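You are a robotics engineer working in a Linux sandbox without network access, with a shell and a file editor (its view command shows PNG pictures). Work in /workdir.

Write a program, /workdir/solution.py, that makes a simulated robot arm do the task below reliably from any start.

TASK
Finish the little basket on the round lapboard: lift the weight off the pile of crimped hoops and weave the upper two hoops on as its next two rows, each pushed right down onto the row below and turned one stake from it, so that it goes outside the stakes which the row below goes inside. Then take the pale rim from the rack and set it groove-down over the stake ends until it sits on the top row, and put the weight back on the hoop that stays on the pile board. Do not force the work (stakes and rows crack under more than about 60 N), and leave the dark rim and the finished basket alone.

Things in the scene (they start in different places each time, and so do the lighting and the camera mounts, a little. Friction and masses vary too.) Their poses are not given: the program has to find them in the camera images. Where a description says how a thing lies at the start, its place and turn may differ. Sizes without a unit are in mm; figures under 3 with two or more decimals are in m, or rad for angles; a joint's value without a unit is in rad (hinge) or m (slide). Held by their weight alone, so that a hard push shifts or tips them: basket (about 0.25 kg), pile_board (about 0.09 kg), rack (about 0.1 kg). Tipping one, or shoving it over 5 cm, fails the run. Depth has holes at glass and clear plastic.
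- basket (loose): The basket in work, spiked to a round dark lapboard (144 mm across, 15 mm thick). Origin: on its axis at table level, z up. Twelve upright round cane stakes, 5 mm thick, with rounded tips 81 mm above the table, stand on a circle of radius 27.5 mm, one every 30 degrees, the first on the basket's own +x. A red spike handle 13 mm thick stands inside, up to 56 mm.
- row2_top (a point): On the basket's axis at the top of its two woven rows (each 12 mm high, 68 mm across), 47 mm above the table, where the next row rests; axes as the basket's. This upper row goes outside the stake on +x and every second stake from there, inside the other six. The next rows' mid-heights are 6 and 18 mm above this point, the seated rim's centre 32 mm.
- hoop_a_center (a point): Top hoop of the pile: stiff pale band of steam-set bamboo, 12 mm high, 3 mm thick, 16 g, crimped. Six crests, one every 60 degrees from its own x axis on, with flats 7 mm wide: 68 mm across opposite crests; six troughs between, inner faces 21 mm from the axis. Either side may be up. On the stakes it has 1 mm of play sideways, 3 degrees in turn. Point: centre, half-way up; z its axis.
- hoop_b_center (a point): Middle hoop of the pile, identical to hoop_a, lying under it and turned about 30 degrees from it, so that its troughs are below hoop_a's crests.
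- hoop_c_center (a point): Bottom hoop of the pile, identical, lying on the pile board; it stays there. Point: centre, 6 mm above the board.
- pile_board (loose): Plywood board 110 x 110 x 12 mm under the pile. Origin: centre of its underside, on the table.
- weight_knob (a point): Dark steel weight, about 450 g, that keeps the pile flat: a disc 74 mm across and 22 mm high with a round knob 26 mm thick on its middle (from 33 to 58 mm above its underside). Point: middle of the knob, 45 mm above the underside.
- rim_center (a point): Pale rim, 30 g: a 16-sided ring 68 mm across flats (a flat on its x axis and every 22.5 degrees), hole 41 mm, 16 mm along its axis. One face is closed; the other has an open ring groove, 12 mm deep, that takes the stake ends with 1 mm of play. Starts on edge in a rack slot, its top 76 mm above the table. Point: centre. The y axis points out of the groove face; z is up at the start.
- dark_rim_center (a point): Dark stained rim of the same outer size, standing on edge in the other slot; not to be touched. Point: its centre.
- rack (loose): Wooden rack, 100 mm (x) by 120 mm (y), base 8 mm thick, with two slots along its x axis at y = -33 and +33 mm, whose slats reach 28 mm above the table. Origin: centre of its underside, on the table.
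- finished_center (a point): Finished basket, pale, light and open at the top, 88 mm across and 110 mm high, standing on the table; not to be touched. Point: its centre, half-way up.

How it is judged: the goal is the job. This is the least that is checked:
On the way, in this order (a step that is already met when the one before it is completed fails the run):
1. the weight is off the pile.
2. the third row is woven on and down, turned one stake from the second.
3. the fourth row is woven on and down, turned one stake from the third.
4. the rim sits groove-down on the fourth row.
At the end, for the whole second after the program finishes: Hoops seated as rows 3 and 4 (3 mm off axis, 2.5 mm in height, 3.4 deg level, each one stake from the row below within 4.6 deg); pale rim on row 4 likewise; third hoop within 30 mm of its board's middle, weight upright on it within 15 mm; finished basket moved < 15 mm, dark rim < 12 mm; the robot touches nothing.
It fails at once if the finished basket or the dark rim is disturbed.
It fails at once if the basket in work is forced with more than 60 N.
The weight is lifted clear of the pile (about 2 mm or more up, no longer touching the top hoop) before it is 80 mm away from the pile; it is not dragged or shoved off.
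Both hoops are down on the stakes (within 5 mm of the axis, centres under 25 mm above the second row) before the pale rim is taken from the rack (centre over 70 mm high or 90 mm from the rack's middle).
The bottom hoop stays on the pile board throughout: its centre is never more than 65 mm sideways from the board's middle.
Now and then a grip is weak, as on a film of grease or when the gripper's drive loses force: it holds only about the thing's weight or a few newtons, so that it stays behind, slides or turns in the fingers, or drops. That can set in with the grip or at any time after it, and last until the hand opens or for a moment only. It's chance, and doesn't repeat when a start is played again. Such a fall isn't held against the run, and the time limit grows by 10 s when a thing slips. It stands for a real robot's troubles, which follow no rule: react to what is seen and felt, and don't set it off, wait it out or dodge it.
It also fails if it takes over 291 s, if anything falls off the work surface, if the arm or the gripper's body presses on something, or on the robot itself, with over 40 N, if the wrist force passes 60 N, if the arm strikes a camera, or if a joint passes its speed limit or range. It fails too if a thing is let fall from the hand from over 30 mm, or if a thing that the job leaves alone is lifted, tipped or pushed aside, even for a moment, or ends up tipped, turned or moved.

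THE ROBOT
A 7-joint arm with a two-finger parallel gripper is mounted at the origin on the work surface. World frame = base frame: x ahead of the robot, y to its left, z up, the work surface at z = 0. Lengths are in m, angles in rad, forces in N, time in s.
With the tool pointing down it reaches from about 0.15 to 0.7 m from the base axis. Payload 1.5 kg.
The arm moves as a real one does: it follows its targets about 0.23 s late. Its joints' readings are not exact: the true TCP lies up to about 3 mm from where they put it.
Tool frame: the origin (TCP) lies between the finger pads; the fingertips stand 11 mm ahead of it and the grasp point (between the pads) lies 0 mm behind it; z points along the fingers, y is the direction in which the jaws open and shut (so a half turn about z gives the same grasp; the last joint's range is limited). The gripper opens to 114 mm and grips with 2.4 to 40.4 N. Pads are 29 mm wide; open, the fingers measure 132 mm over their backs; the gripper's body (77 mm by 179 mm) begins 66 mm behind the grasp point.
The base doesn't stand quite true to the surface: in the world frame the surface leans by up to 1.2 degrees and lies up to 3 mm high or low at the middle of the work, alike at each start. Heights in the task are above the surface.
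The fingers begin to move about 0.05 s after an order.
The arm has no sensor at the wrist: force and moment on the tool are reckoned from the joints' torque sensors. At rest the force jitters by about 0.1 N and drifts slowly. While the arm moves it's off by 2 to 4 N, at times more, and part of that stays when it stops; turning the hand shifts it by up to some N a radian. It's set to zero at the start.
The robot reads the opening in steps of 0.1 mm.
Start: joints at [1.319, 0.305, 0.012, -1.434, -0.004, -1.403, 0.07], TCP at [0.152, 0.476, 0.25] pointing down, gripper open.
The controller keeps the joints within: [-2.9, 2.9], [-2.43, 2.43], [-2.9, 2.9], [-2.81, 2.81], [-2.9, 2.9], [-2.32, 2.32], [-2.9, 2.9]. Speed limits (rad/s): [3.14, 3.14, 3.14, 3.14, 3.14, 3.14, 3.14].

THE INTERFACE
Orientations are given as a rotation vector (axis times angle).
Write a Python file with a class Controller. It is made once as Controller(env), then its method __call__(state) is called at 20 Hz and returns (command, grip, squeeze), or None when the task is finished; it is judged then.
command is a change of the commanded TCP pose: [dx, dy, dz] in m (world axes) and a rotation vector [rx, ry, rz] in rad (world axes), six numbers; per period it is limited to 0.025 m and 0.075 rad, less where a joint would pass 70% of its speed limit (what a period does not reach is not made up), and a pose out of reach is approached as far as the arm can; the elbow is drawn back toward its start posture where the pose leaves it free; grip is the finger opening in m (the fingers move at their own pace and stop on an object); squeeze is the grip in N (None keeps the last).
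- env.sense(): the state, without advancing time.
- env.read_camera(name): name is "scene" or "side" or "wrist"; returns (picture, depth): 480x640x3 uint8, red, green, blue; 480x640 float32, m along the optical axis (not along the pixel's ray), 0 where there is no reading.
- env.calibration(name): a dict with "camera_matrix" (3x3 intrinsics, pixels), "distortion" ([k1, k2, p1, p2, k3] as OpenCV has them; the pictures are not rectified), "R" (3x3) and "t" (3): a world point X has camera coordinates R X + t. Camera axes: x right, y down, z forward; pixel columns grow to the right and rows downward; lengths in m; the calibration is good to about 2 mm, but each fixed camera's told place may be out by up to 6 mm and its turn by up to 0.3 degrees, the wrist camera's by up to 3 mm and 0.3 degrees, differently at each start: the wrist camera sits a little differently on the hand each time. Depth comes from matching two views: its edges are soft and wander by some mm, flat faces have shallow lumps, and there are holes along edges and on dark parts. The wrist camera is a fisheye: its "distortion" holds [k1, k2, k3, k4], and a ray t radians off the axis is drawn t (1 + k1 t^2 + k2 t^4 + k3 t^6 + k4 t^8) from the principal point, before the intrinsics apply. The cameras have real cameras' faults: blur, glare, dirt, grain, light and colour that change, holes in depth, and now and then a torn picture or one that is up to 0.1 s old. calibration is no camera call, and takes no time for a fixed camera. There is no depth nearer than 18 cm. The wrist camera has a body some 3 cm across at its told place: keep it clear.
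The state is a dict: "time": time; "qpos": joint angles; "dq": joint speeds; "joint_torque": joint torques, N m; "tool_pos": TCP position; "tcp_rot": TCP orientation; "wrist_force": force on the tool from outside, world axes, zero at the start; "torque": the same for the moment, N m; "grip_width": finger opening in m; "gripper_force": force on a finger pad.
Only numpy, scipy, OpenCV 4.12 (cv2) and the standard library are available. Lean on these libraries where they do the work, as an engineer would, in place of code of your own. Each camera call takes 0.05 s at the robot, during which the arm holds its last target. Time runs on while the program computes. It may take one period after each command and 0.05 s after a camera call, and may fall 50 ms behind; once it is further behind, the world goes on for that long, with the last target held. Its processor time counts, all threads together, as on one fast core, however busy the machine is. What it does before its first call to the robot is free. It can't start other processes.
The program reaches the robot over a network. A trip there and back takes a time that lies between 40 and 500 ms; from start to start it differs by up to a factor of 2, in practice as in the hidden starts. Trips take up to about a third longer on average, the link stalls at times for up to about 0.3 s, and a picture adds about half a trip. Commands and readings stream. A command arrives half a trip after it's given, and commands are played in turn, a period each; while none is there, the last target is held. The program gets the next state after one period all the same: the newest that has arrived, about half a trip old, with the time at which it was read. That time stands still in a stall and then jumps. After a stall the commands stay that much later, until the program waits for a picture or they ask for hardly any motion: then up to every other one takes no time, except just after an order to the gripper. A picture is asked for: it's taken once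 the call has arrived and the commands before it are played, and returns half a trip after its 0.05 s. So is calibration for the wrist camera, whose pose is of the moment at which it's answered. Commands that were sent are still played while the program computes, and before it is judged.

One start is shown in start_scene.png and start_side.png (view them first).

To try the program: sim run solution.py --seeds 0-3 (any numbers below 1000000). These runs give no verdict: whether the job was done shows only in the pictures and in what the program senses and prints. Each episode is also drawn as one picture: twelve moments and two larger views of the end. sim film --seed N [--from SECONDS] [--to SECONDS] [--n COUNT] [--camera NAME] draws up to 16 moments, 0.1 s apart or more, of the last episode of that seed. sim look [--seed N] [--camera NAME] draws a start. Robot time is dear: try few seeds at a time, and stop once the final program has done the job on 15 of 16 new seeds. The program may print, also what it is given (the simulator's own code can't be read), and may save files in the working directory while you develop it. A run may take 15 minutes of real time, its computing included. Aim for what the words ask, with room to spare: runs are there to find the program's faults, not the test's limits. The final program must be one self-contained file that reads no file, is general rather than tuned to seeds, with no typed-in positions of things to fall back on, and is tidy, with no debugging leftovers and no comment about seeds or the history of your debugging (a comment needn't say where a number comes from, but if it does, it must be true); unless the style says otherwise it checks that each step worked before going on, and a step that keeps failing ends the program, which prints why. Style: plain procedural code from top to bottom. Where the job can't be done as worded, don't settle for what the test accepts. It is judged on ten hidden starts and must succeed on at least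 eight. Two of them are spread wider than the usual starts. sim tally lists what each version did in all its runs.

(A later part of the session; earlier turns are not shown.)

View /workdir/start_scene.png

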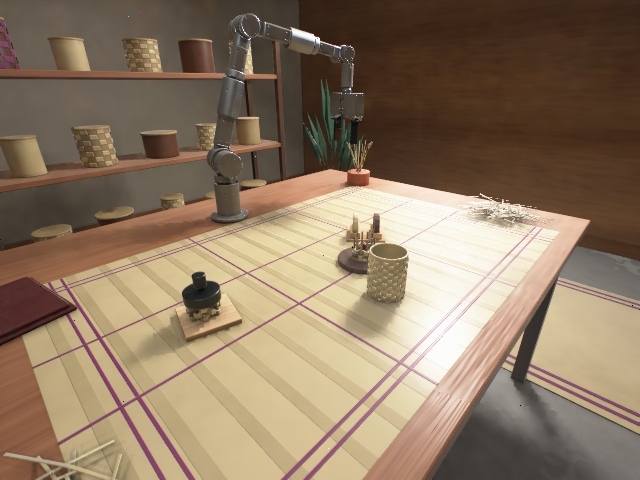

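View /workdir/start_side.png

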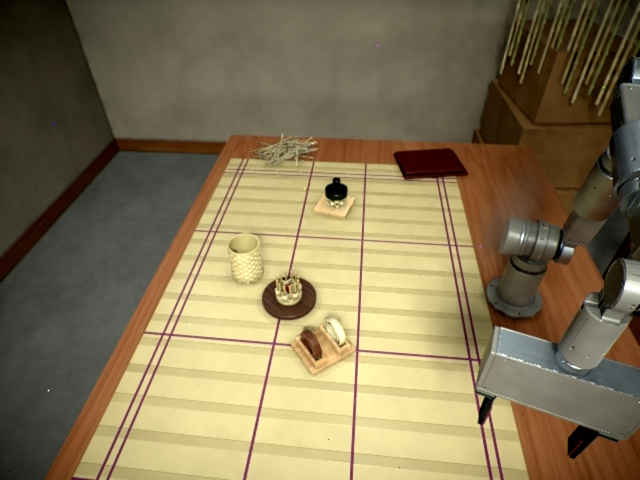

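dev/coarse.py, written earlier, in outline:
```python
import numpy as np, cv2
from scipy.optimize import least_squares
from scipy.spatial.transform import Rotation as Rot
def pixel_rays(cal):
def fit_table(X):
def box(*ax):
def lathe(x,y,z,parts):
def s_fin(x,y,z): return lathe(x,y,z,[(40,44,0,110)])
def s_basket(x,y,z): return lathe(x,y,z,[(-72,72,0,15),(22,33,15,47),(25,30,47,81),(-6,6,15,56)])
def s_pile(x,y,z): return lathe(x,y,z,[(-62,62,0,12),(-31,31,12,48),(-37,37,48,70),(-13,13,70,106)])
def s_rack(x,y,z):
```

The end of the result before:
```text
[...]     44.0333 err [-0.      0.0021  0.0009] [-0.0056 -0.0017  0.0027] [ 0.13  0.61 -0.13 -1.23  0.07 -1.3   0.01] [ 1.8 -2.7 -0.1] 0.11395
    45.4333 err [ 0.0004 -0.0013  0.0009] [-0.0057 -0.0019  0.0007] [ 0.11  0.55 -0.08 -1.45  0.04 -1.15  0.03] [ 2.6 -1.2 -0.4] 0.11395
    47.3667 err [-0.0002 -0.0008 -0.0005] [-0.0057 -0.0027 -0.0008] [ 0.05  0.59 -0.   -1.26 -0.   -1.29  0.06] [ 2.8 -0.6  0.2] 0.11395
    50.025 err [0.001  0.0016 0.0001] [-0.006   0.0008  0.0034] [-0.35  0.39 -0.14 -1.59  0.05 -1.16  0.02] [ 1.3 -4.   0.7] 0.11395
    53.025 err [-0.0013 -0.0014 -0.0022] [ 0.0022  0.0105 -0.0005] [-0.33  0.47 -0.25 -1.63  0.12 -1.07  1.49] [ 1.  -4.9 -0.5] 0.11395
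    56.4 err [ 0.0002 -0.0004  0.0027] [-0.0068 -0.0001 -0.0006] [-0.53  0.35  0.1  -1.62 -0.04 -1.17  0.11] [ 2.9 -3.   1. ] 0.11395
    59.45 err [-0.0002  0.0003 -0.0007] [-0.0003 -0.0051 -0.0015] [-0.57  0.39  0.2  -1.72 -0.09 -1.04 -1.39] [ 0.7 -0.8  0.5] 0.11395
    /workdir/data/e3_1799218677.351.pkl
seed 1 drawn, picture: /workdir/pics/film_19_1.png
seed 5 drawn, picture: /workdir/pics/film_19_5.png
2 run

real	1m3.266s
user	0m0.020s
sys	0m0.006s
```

```bash
cd /workdir; mv data/e3_1799218678.605.pkl data/e3_1.pkl; mv data/e3_1799218677.351.pkl data/e3_5.pkl; python3 -c "
import pickle,glob,cv2,numpy as np
for s in (1,5):
  log,sh,o,pl=pickle.load(open(f'data/e3_{s}.pkl','rb'))
  T=[]
  for k,v in sh.items():
    if v[0]=='wrist':
        im=v[1][...,::-1].copy(); cv2.putText(im,k,(5,470),0,.7,(255,255,255)); T.append(im)
  T+=[T[0]*0]*(16-len(T))
  cv2.imwrite(f'm{s}.png',np.vstack([np.hstack([t[:,80:560] for t in T[i:i+4]]) for i in range(0,16,4)]))
"
```

View /workdir/m1.png

View /workdir/m5.png

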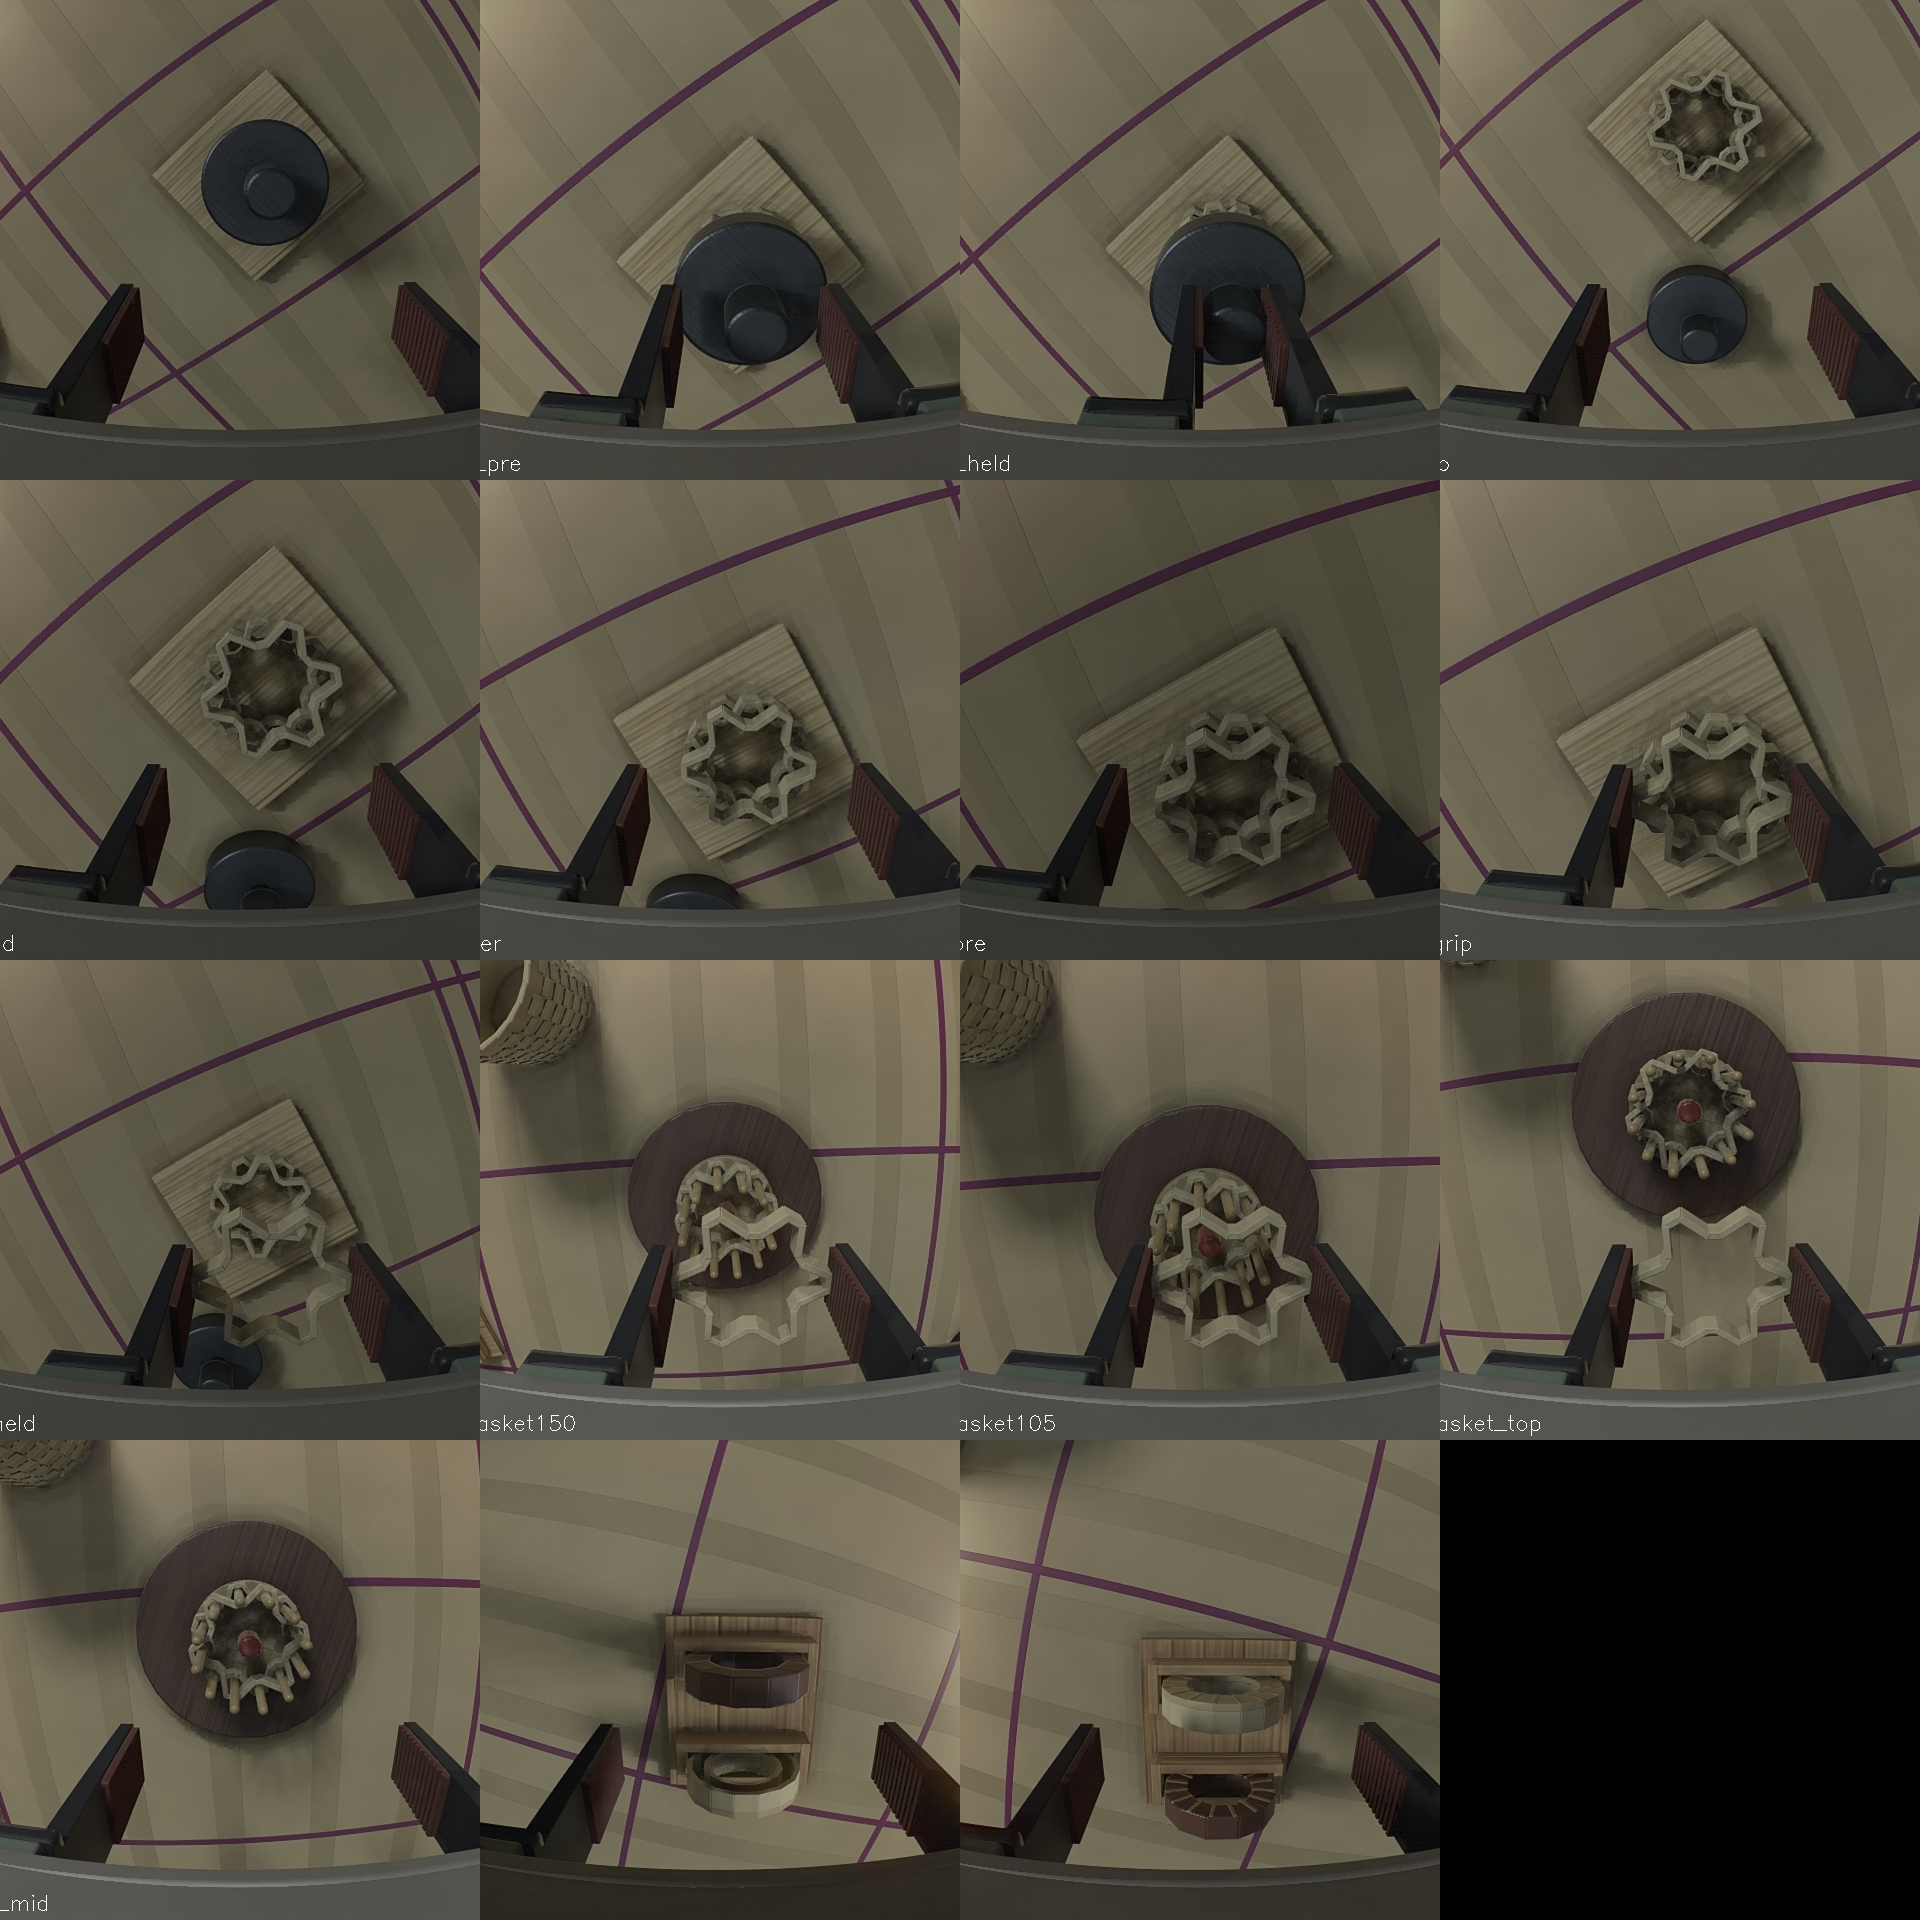

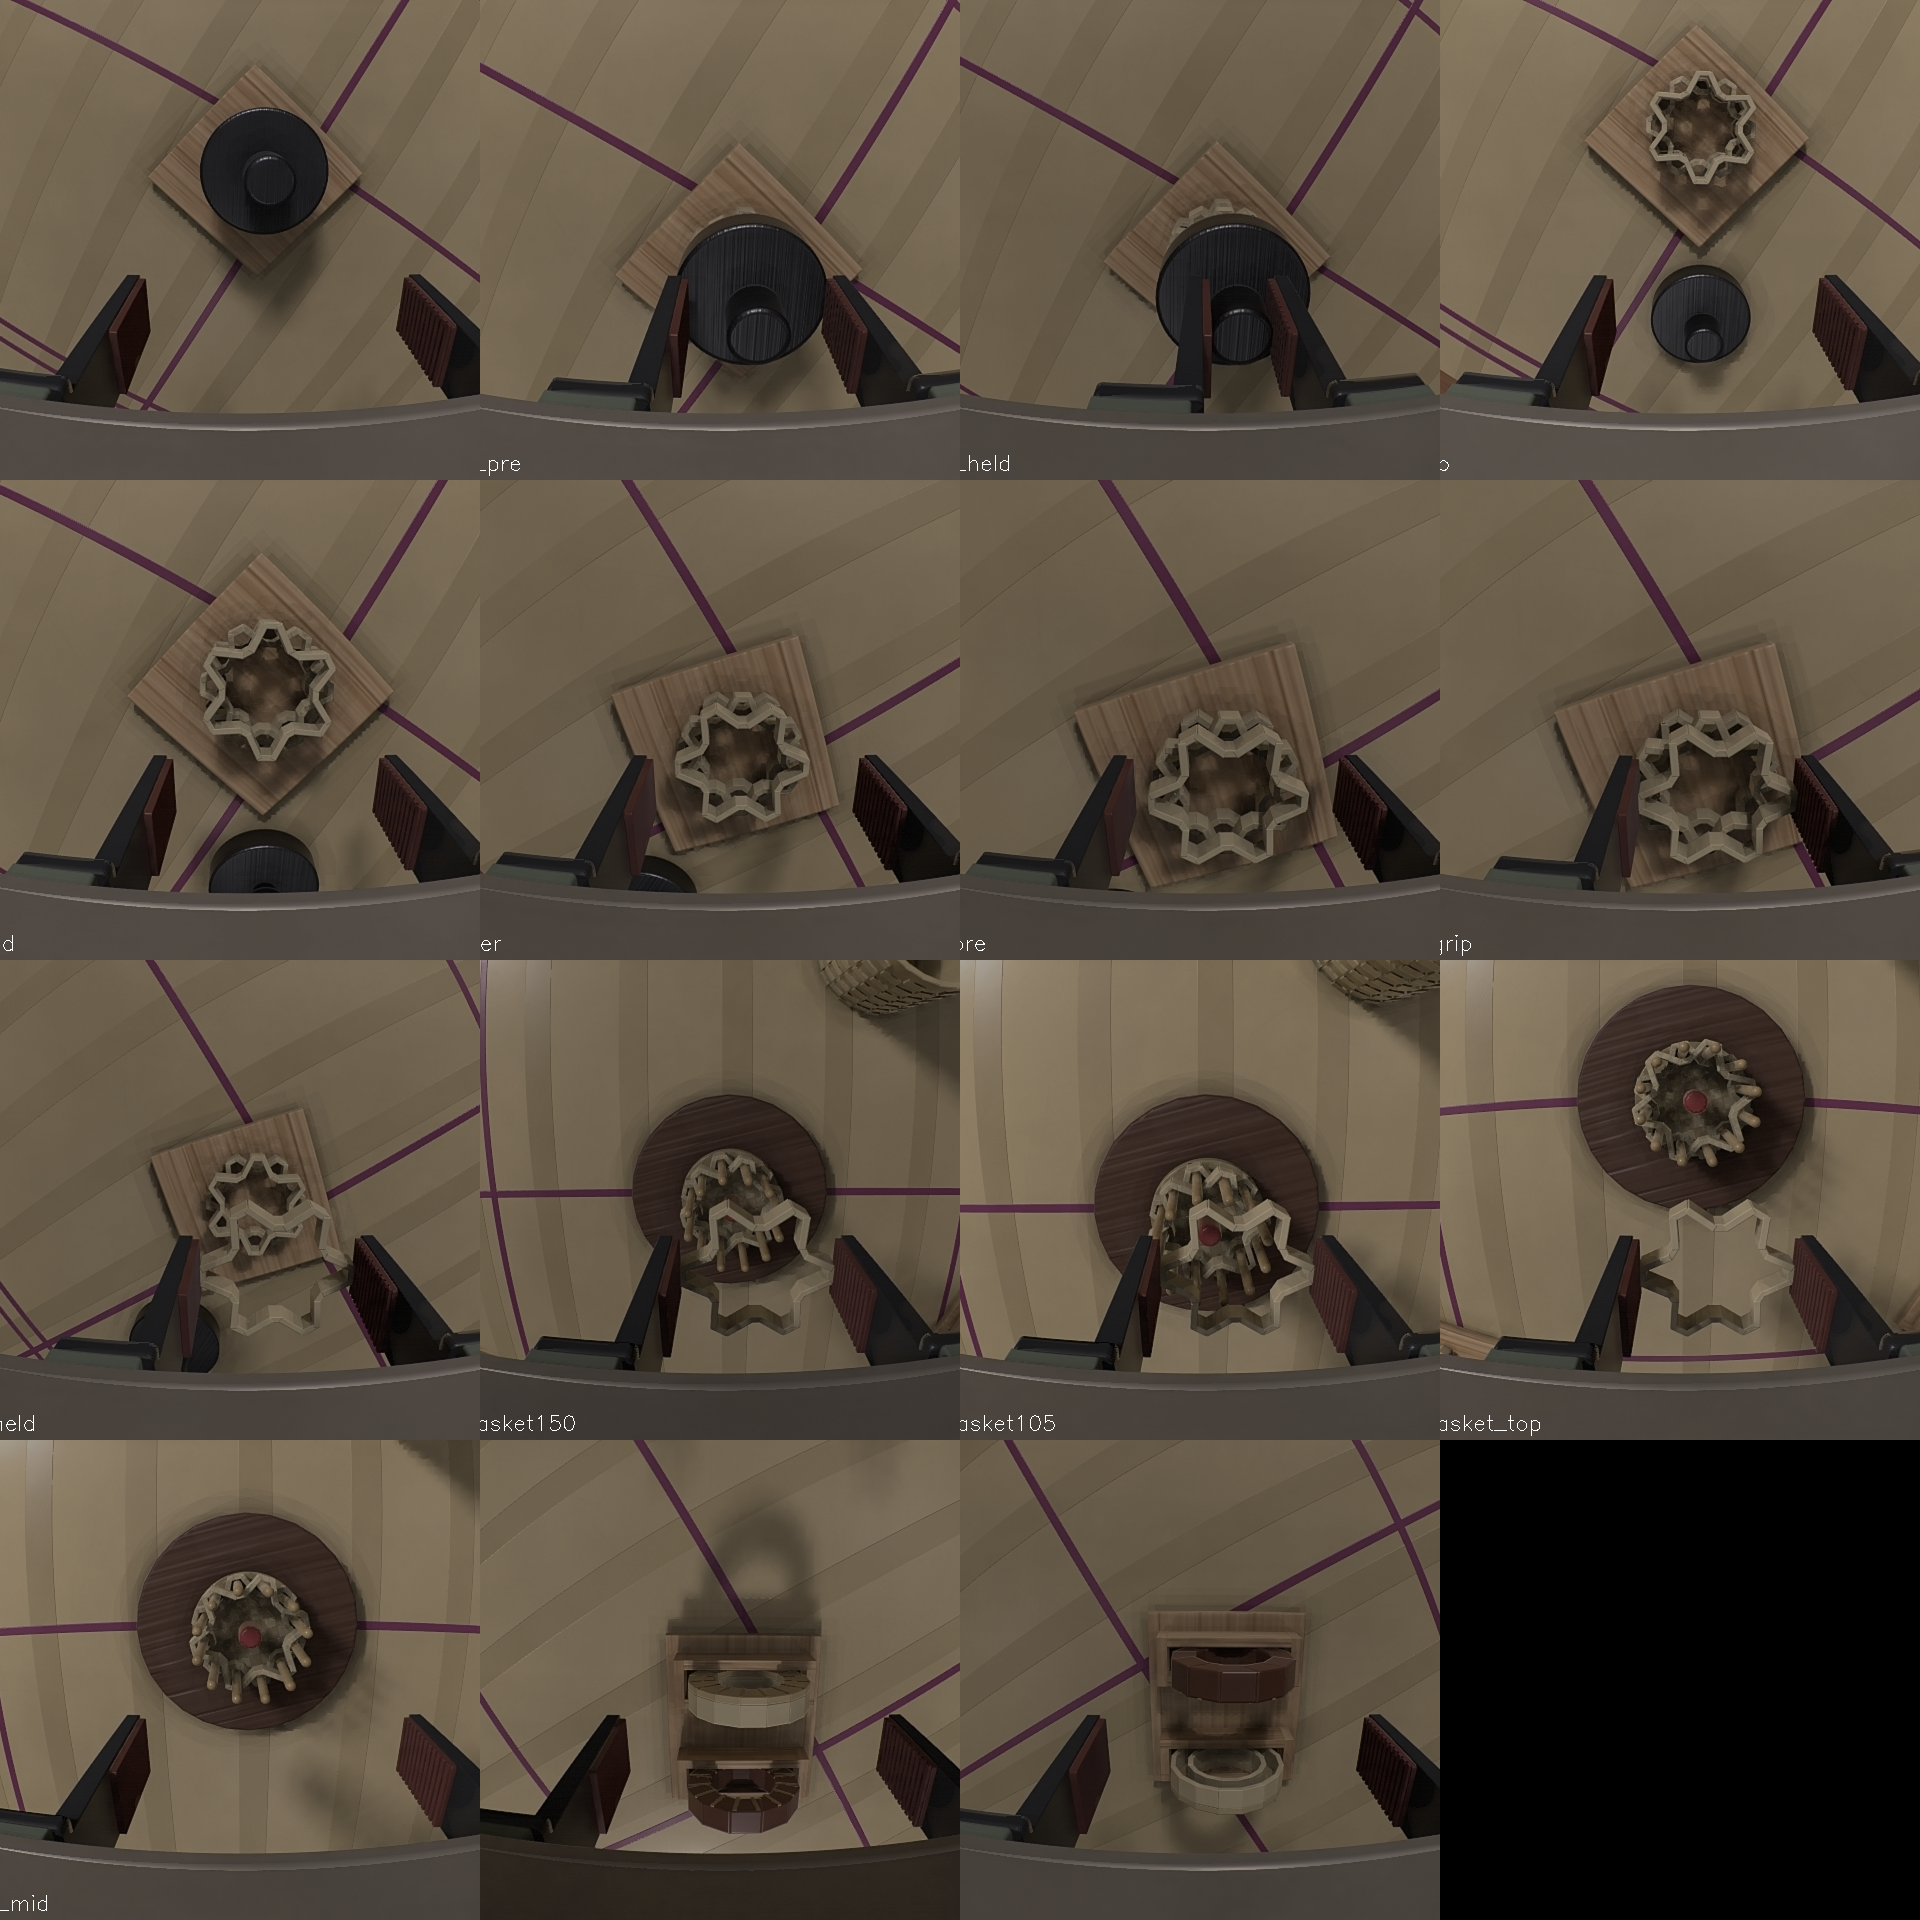

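```bash
cd /workdir; cat > dev/z.py <<'E'
import pickle,cv2,numpy as np,sys
sys.path.insert(0,'dev')
from coarse import *
T=[]
def crop(s,k,x,y,w=240):
    log,sh,o,pl=pickle.load(open(f'data/e3_{s}.pkl','rb')); n,im,d,c,st=sh[k]
    a=cv2.resize(np.clip(im[y:y+w,x:x+w,::-1]*1.7,0,255).astype('u1'),(640,640),interpolation=cv2.INTER_CUBIC)
    X=((pixel_rays(c)*d[...,None]-c['t'])@c['R']); h=X[...,2]-X[...,:2]@pl[:2]-pl[2]
    v=cv2.applyColorMap(np.clip(h/.09*255,0,255).astype('u1'),cv2.COLORMAP_TURBO); v[d==0]=0
    return np.vstack([a,cv2.resize(v[y:y+w,x:x+w],(640,640),interpolation=cv2.INTER_NEAREST)])
cv2.imwrite('m.png',np.hstack([crop(5,'pile_mid',260,120,180),crop(1,'basket_mid',240,110,180),crop(1,'rack0',220,160)]))
cv2.imwrite('m2.png',np.hstack([crop(5,'held_basket_top',240,190),crop(1,'held_basket105',220,170),crop(5,'rack0',220,160)]))
E
python3 dev/z.py
```

View /workdir/m.png

View /workdir/m2.png

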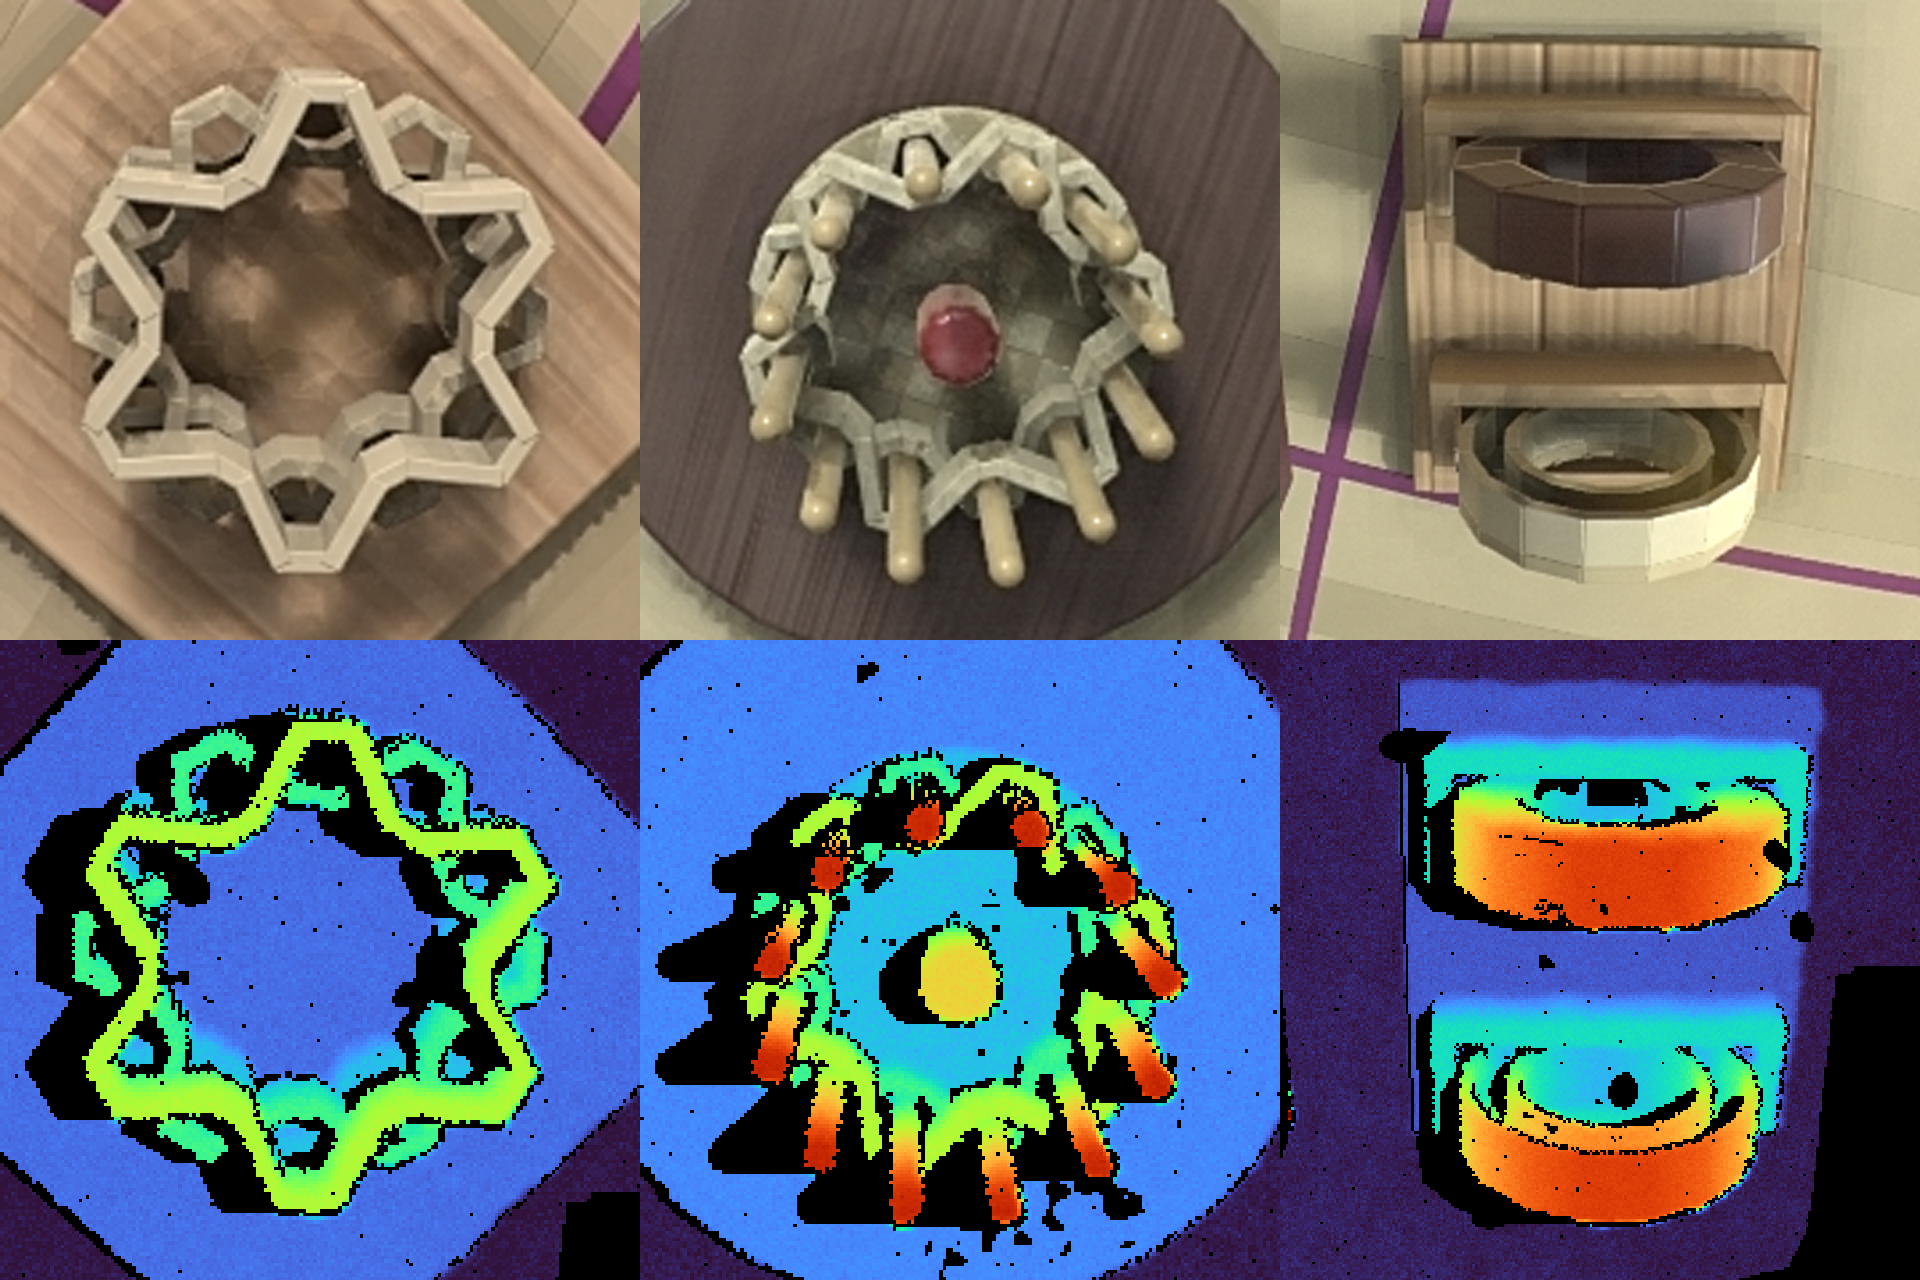

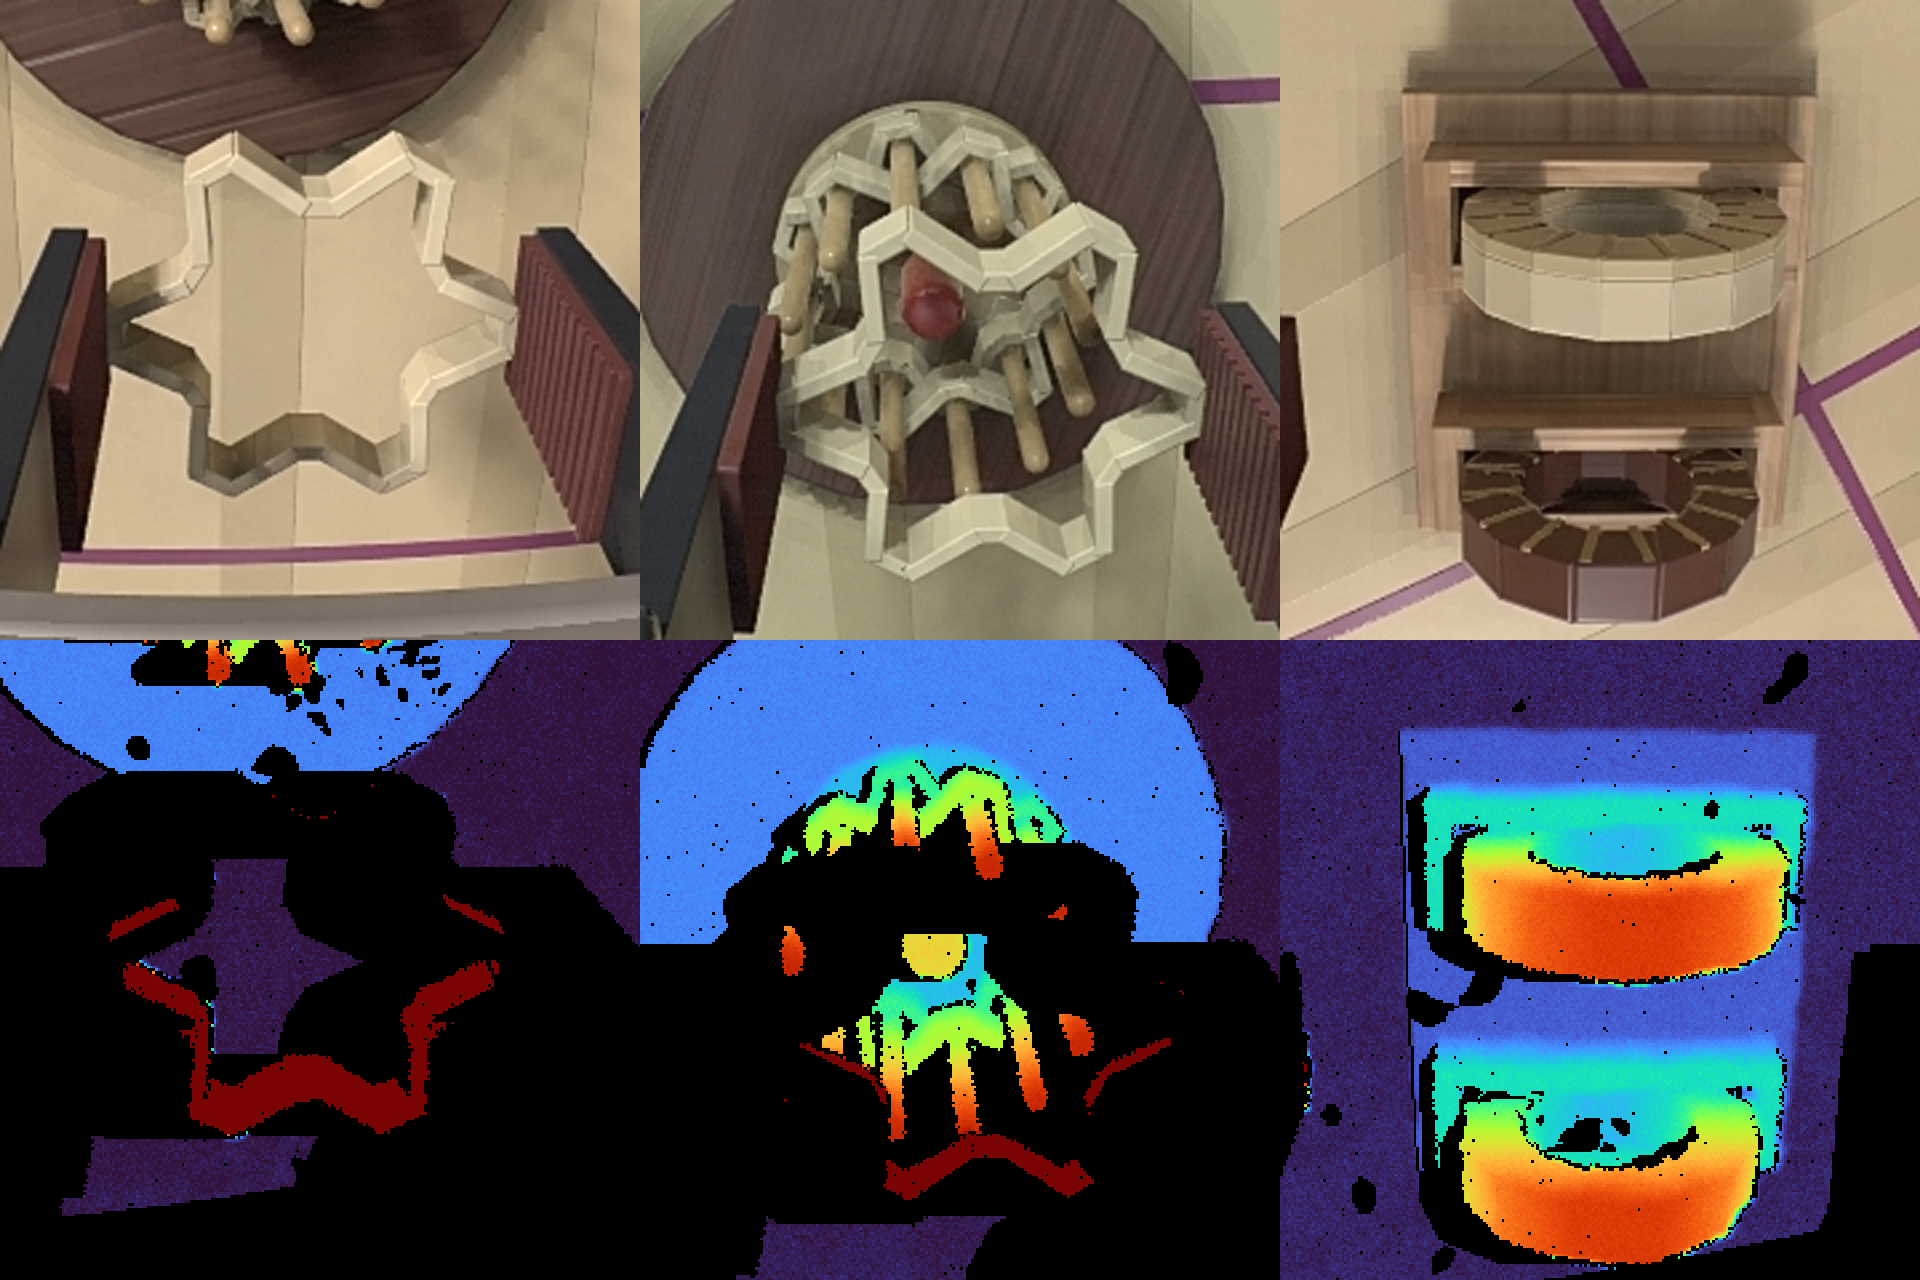

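```bash
cd /workdir; cat > dev/f.py <<'E'
import pickle,glob,cv2,numpy as np,sys
sys.path.insert(0,'dev')
from coarse import *
F=sorted(glob.glob('data/e2*'))
ims=[pickle.load(open(f,'rb'))[2] for f in F]
n,im,d,c,st=ims[0]
Rt=Rot.from_rotvec(st['tcp_rot'])
def proj(P): 
    X=(Rt.apply(np.array(P)*1e-3)+st['tool_pos'])@c['R'].T+c['t']; return cv2.fisheye.distortPoints((X[:,:2]/X[:,2:])[None],c['camera_matrix'],c['distortion'])[0]
T=[]
for i in (0,8,9):
  im=ims[i][1]
  row=[]
  for x0 in (100,440):
    a=cv2.resize((255*(im[270:430,x0:x0+160,::-1]/255.)**.6).astype('u1'),(640,640),interpolation=cv2.INTER_CUBIC)
    for s in (-1,1):
      for y in (57,60,66):
        for x in (14.5,-14.5):
          for z in (11,-11,-20,-40):
            u=(proj([[x,s*y,z]])[0]-[x0,270]+.5)*4
            cv2.circle(a,tuple(u.astype(int)),2,(0,255,0) if z==11 else (255,255,0),-1)
    row.append(a)
  T.append(np.vstack(row))
cv2.imwrite('m.png',np.hstack(T))
E
python3 dev/f.py
```

View /workdir/m.png

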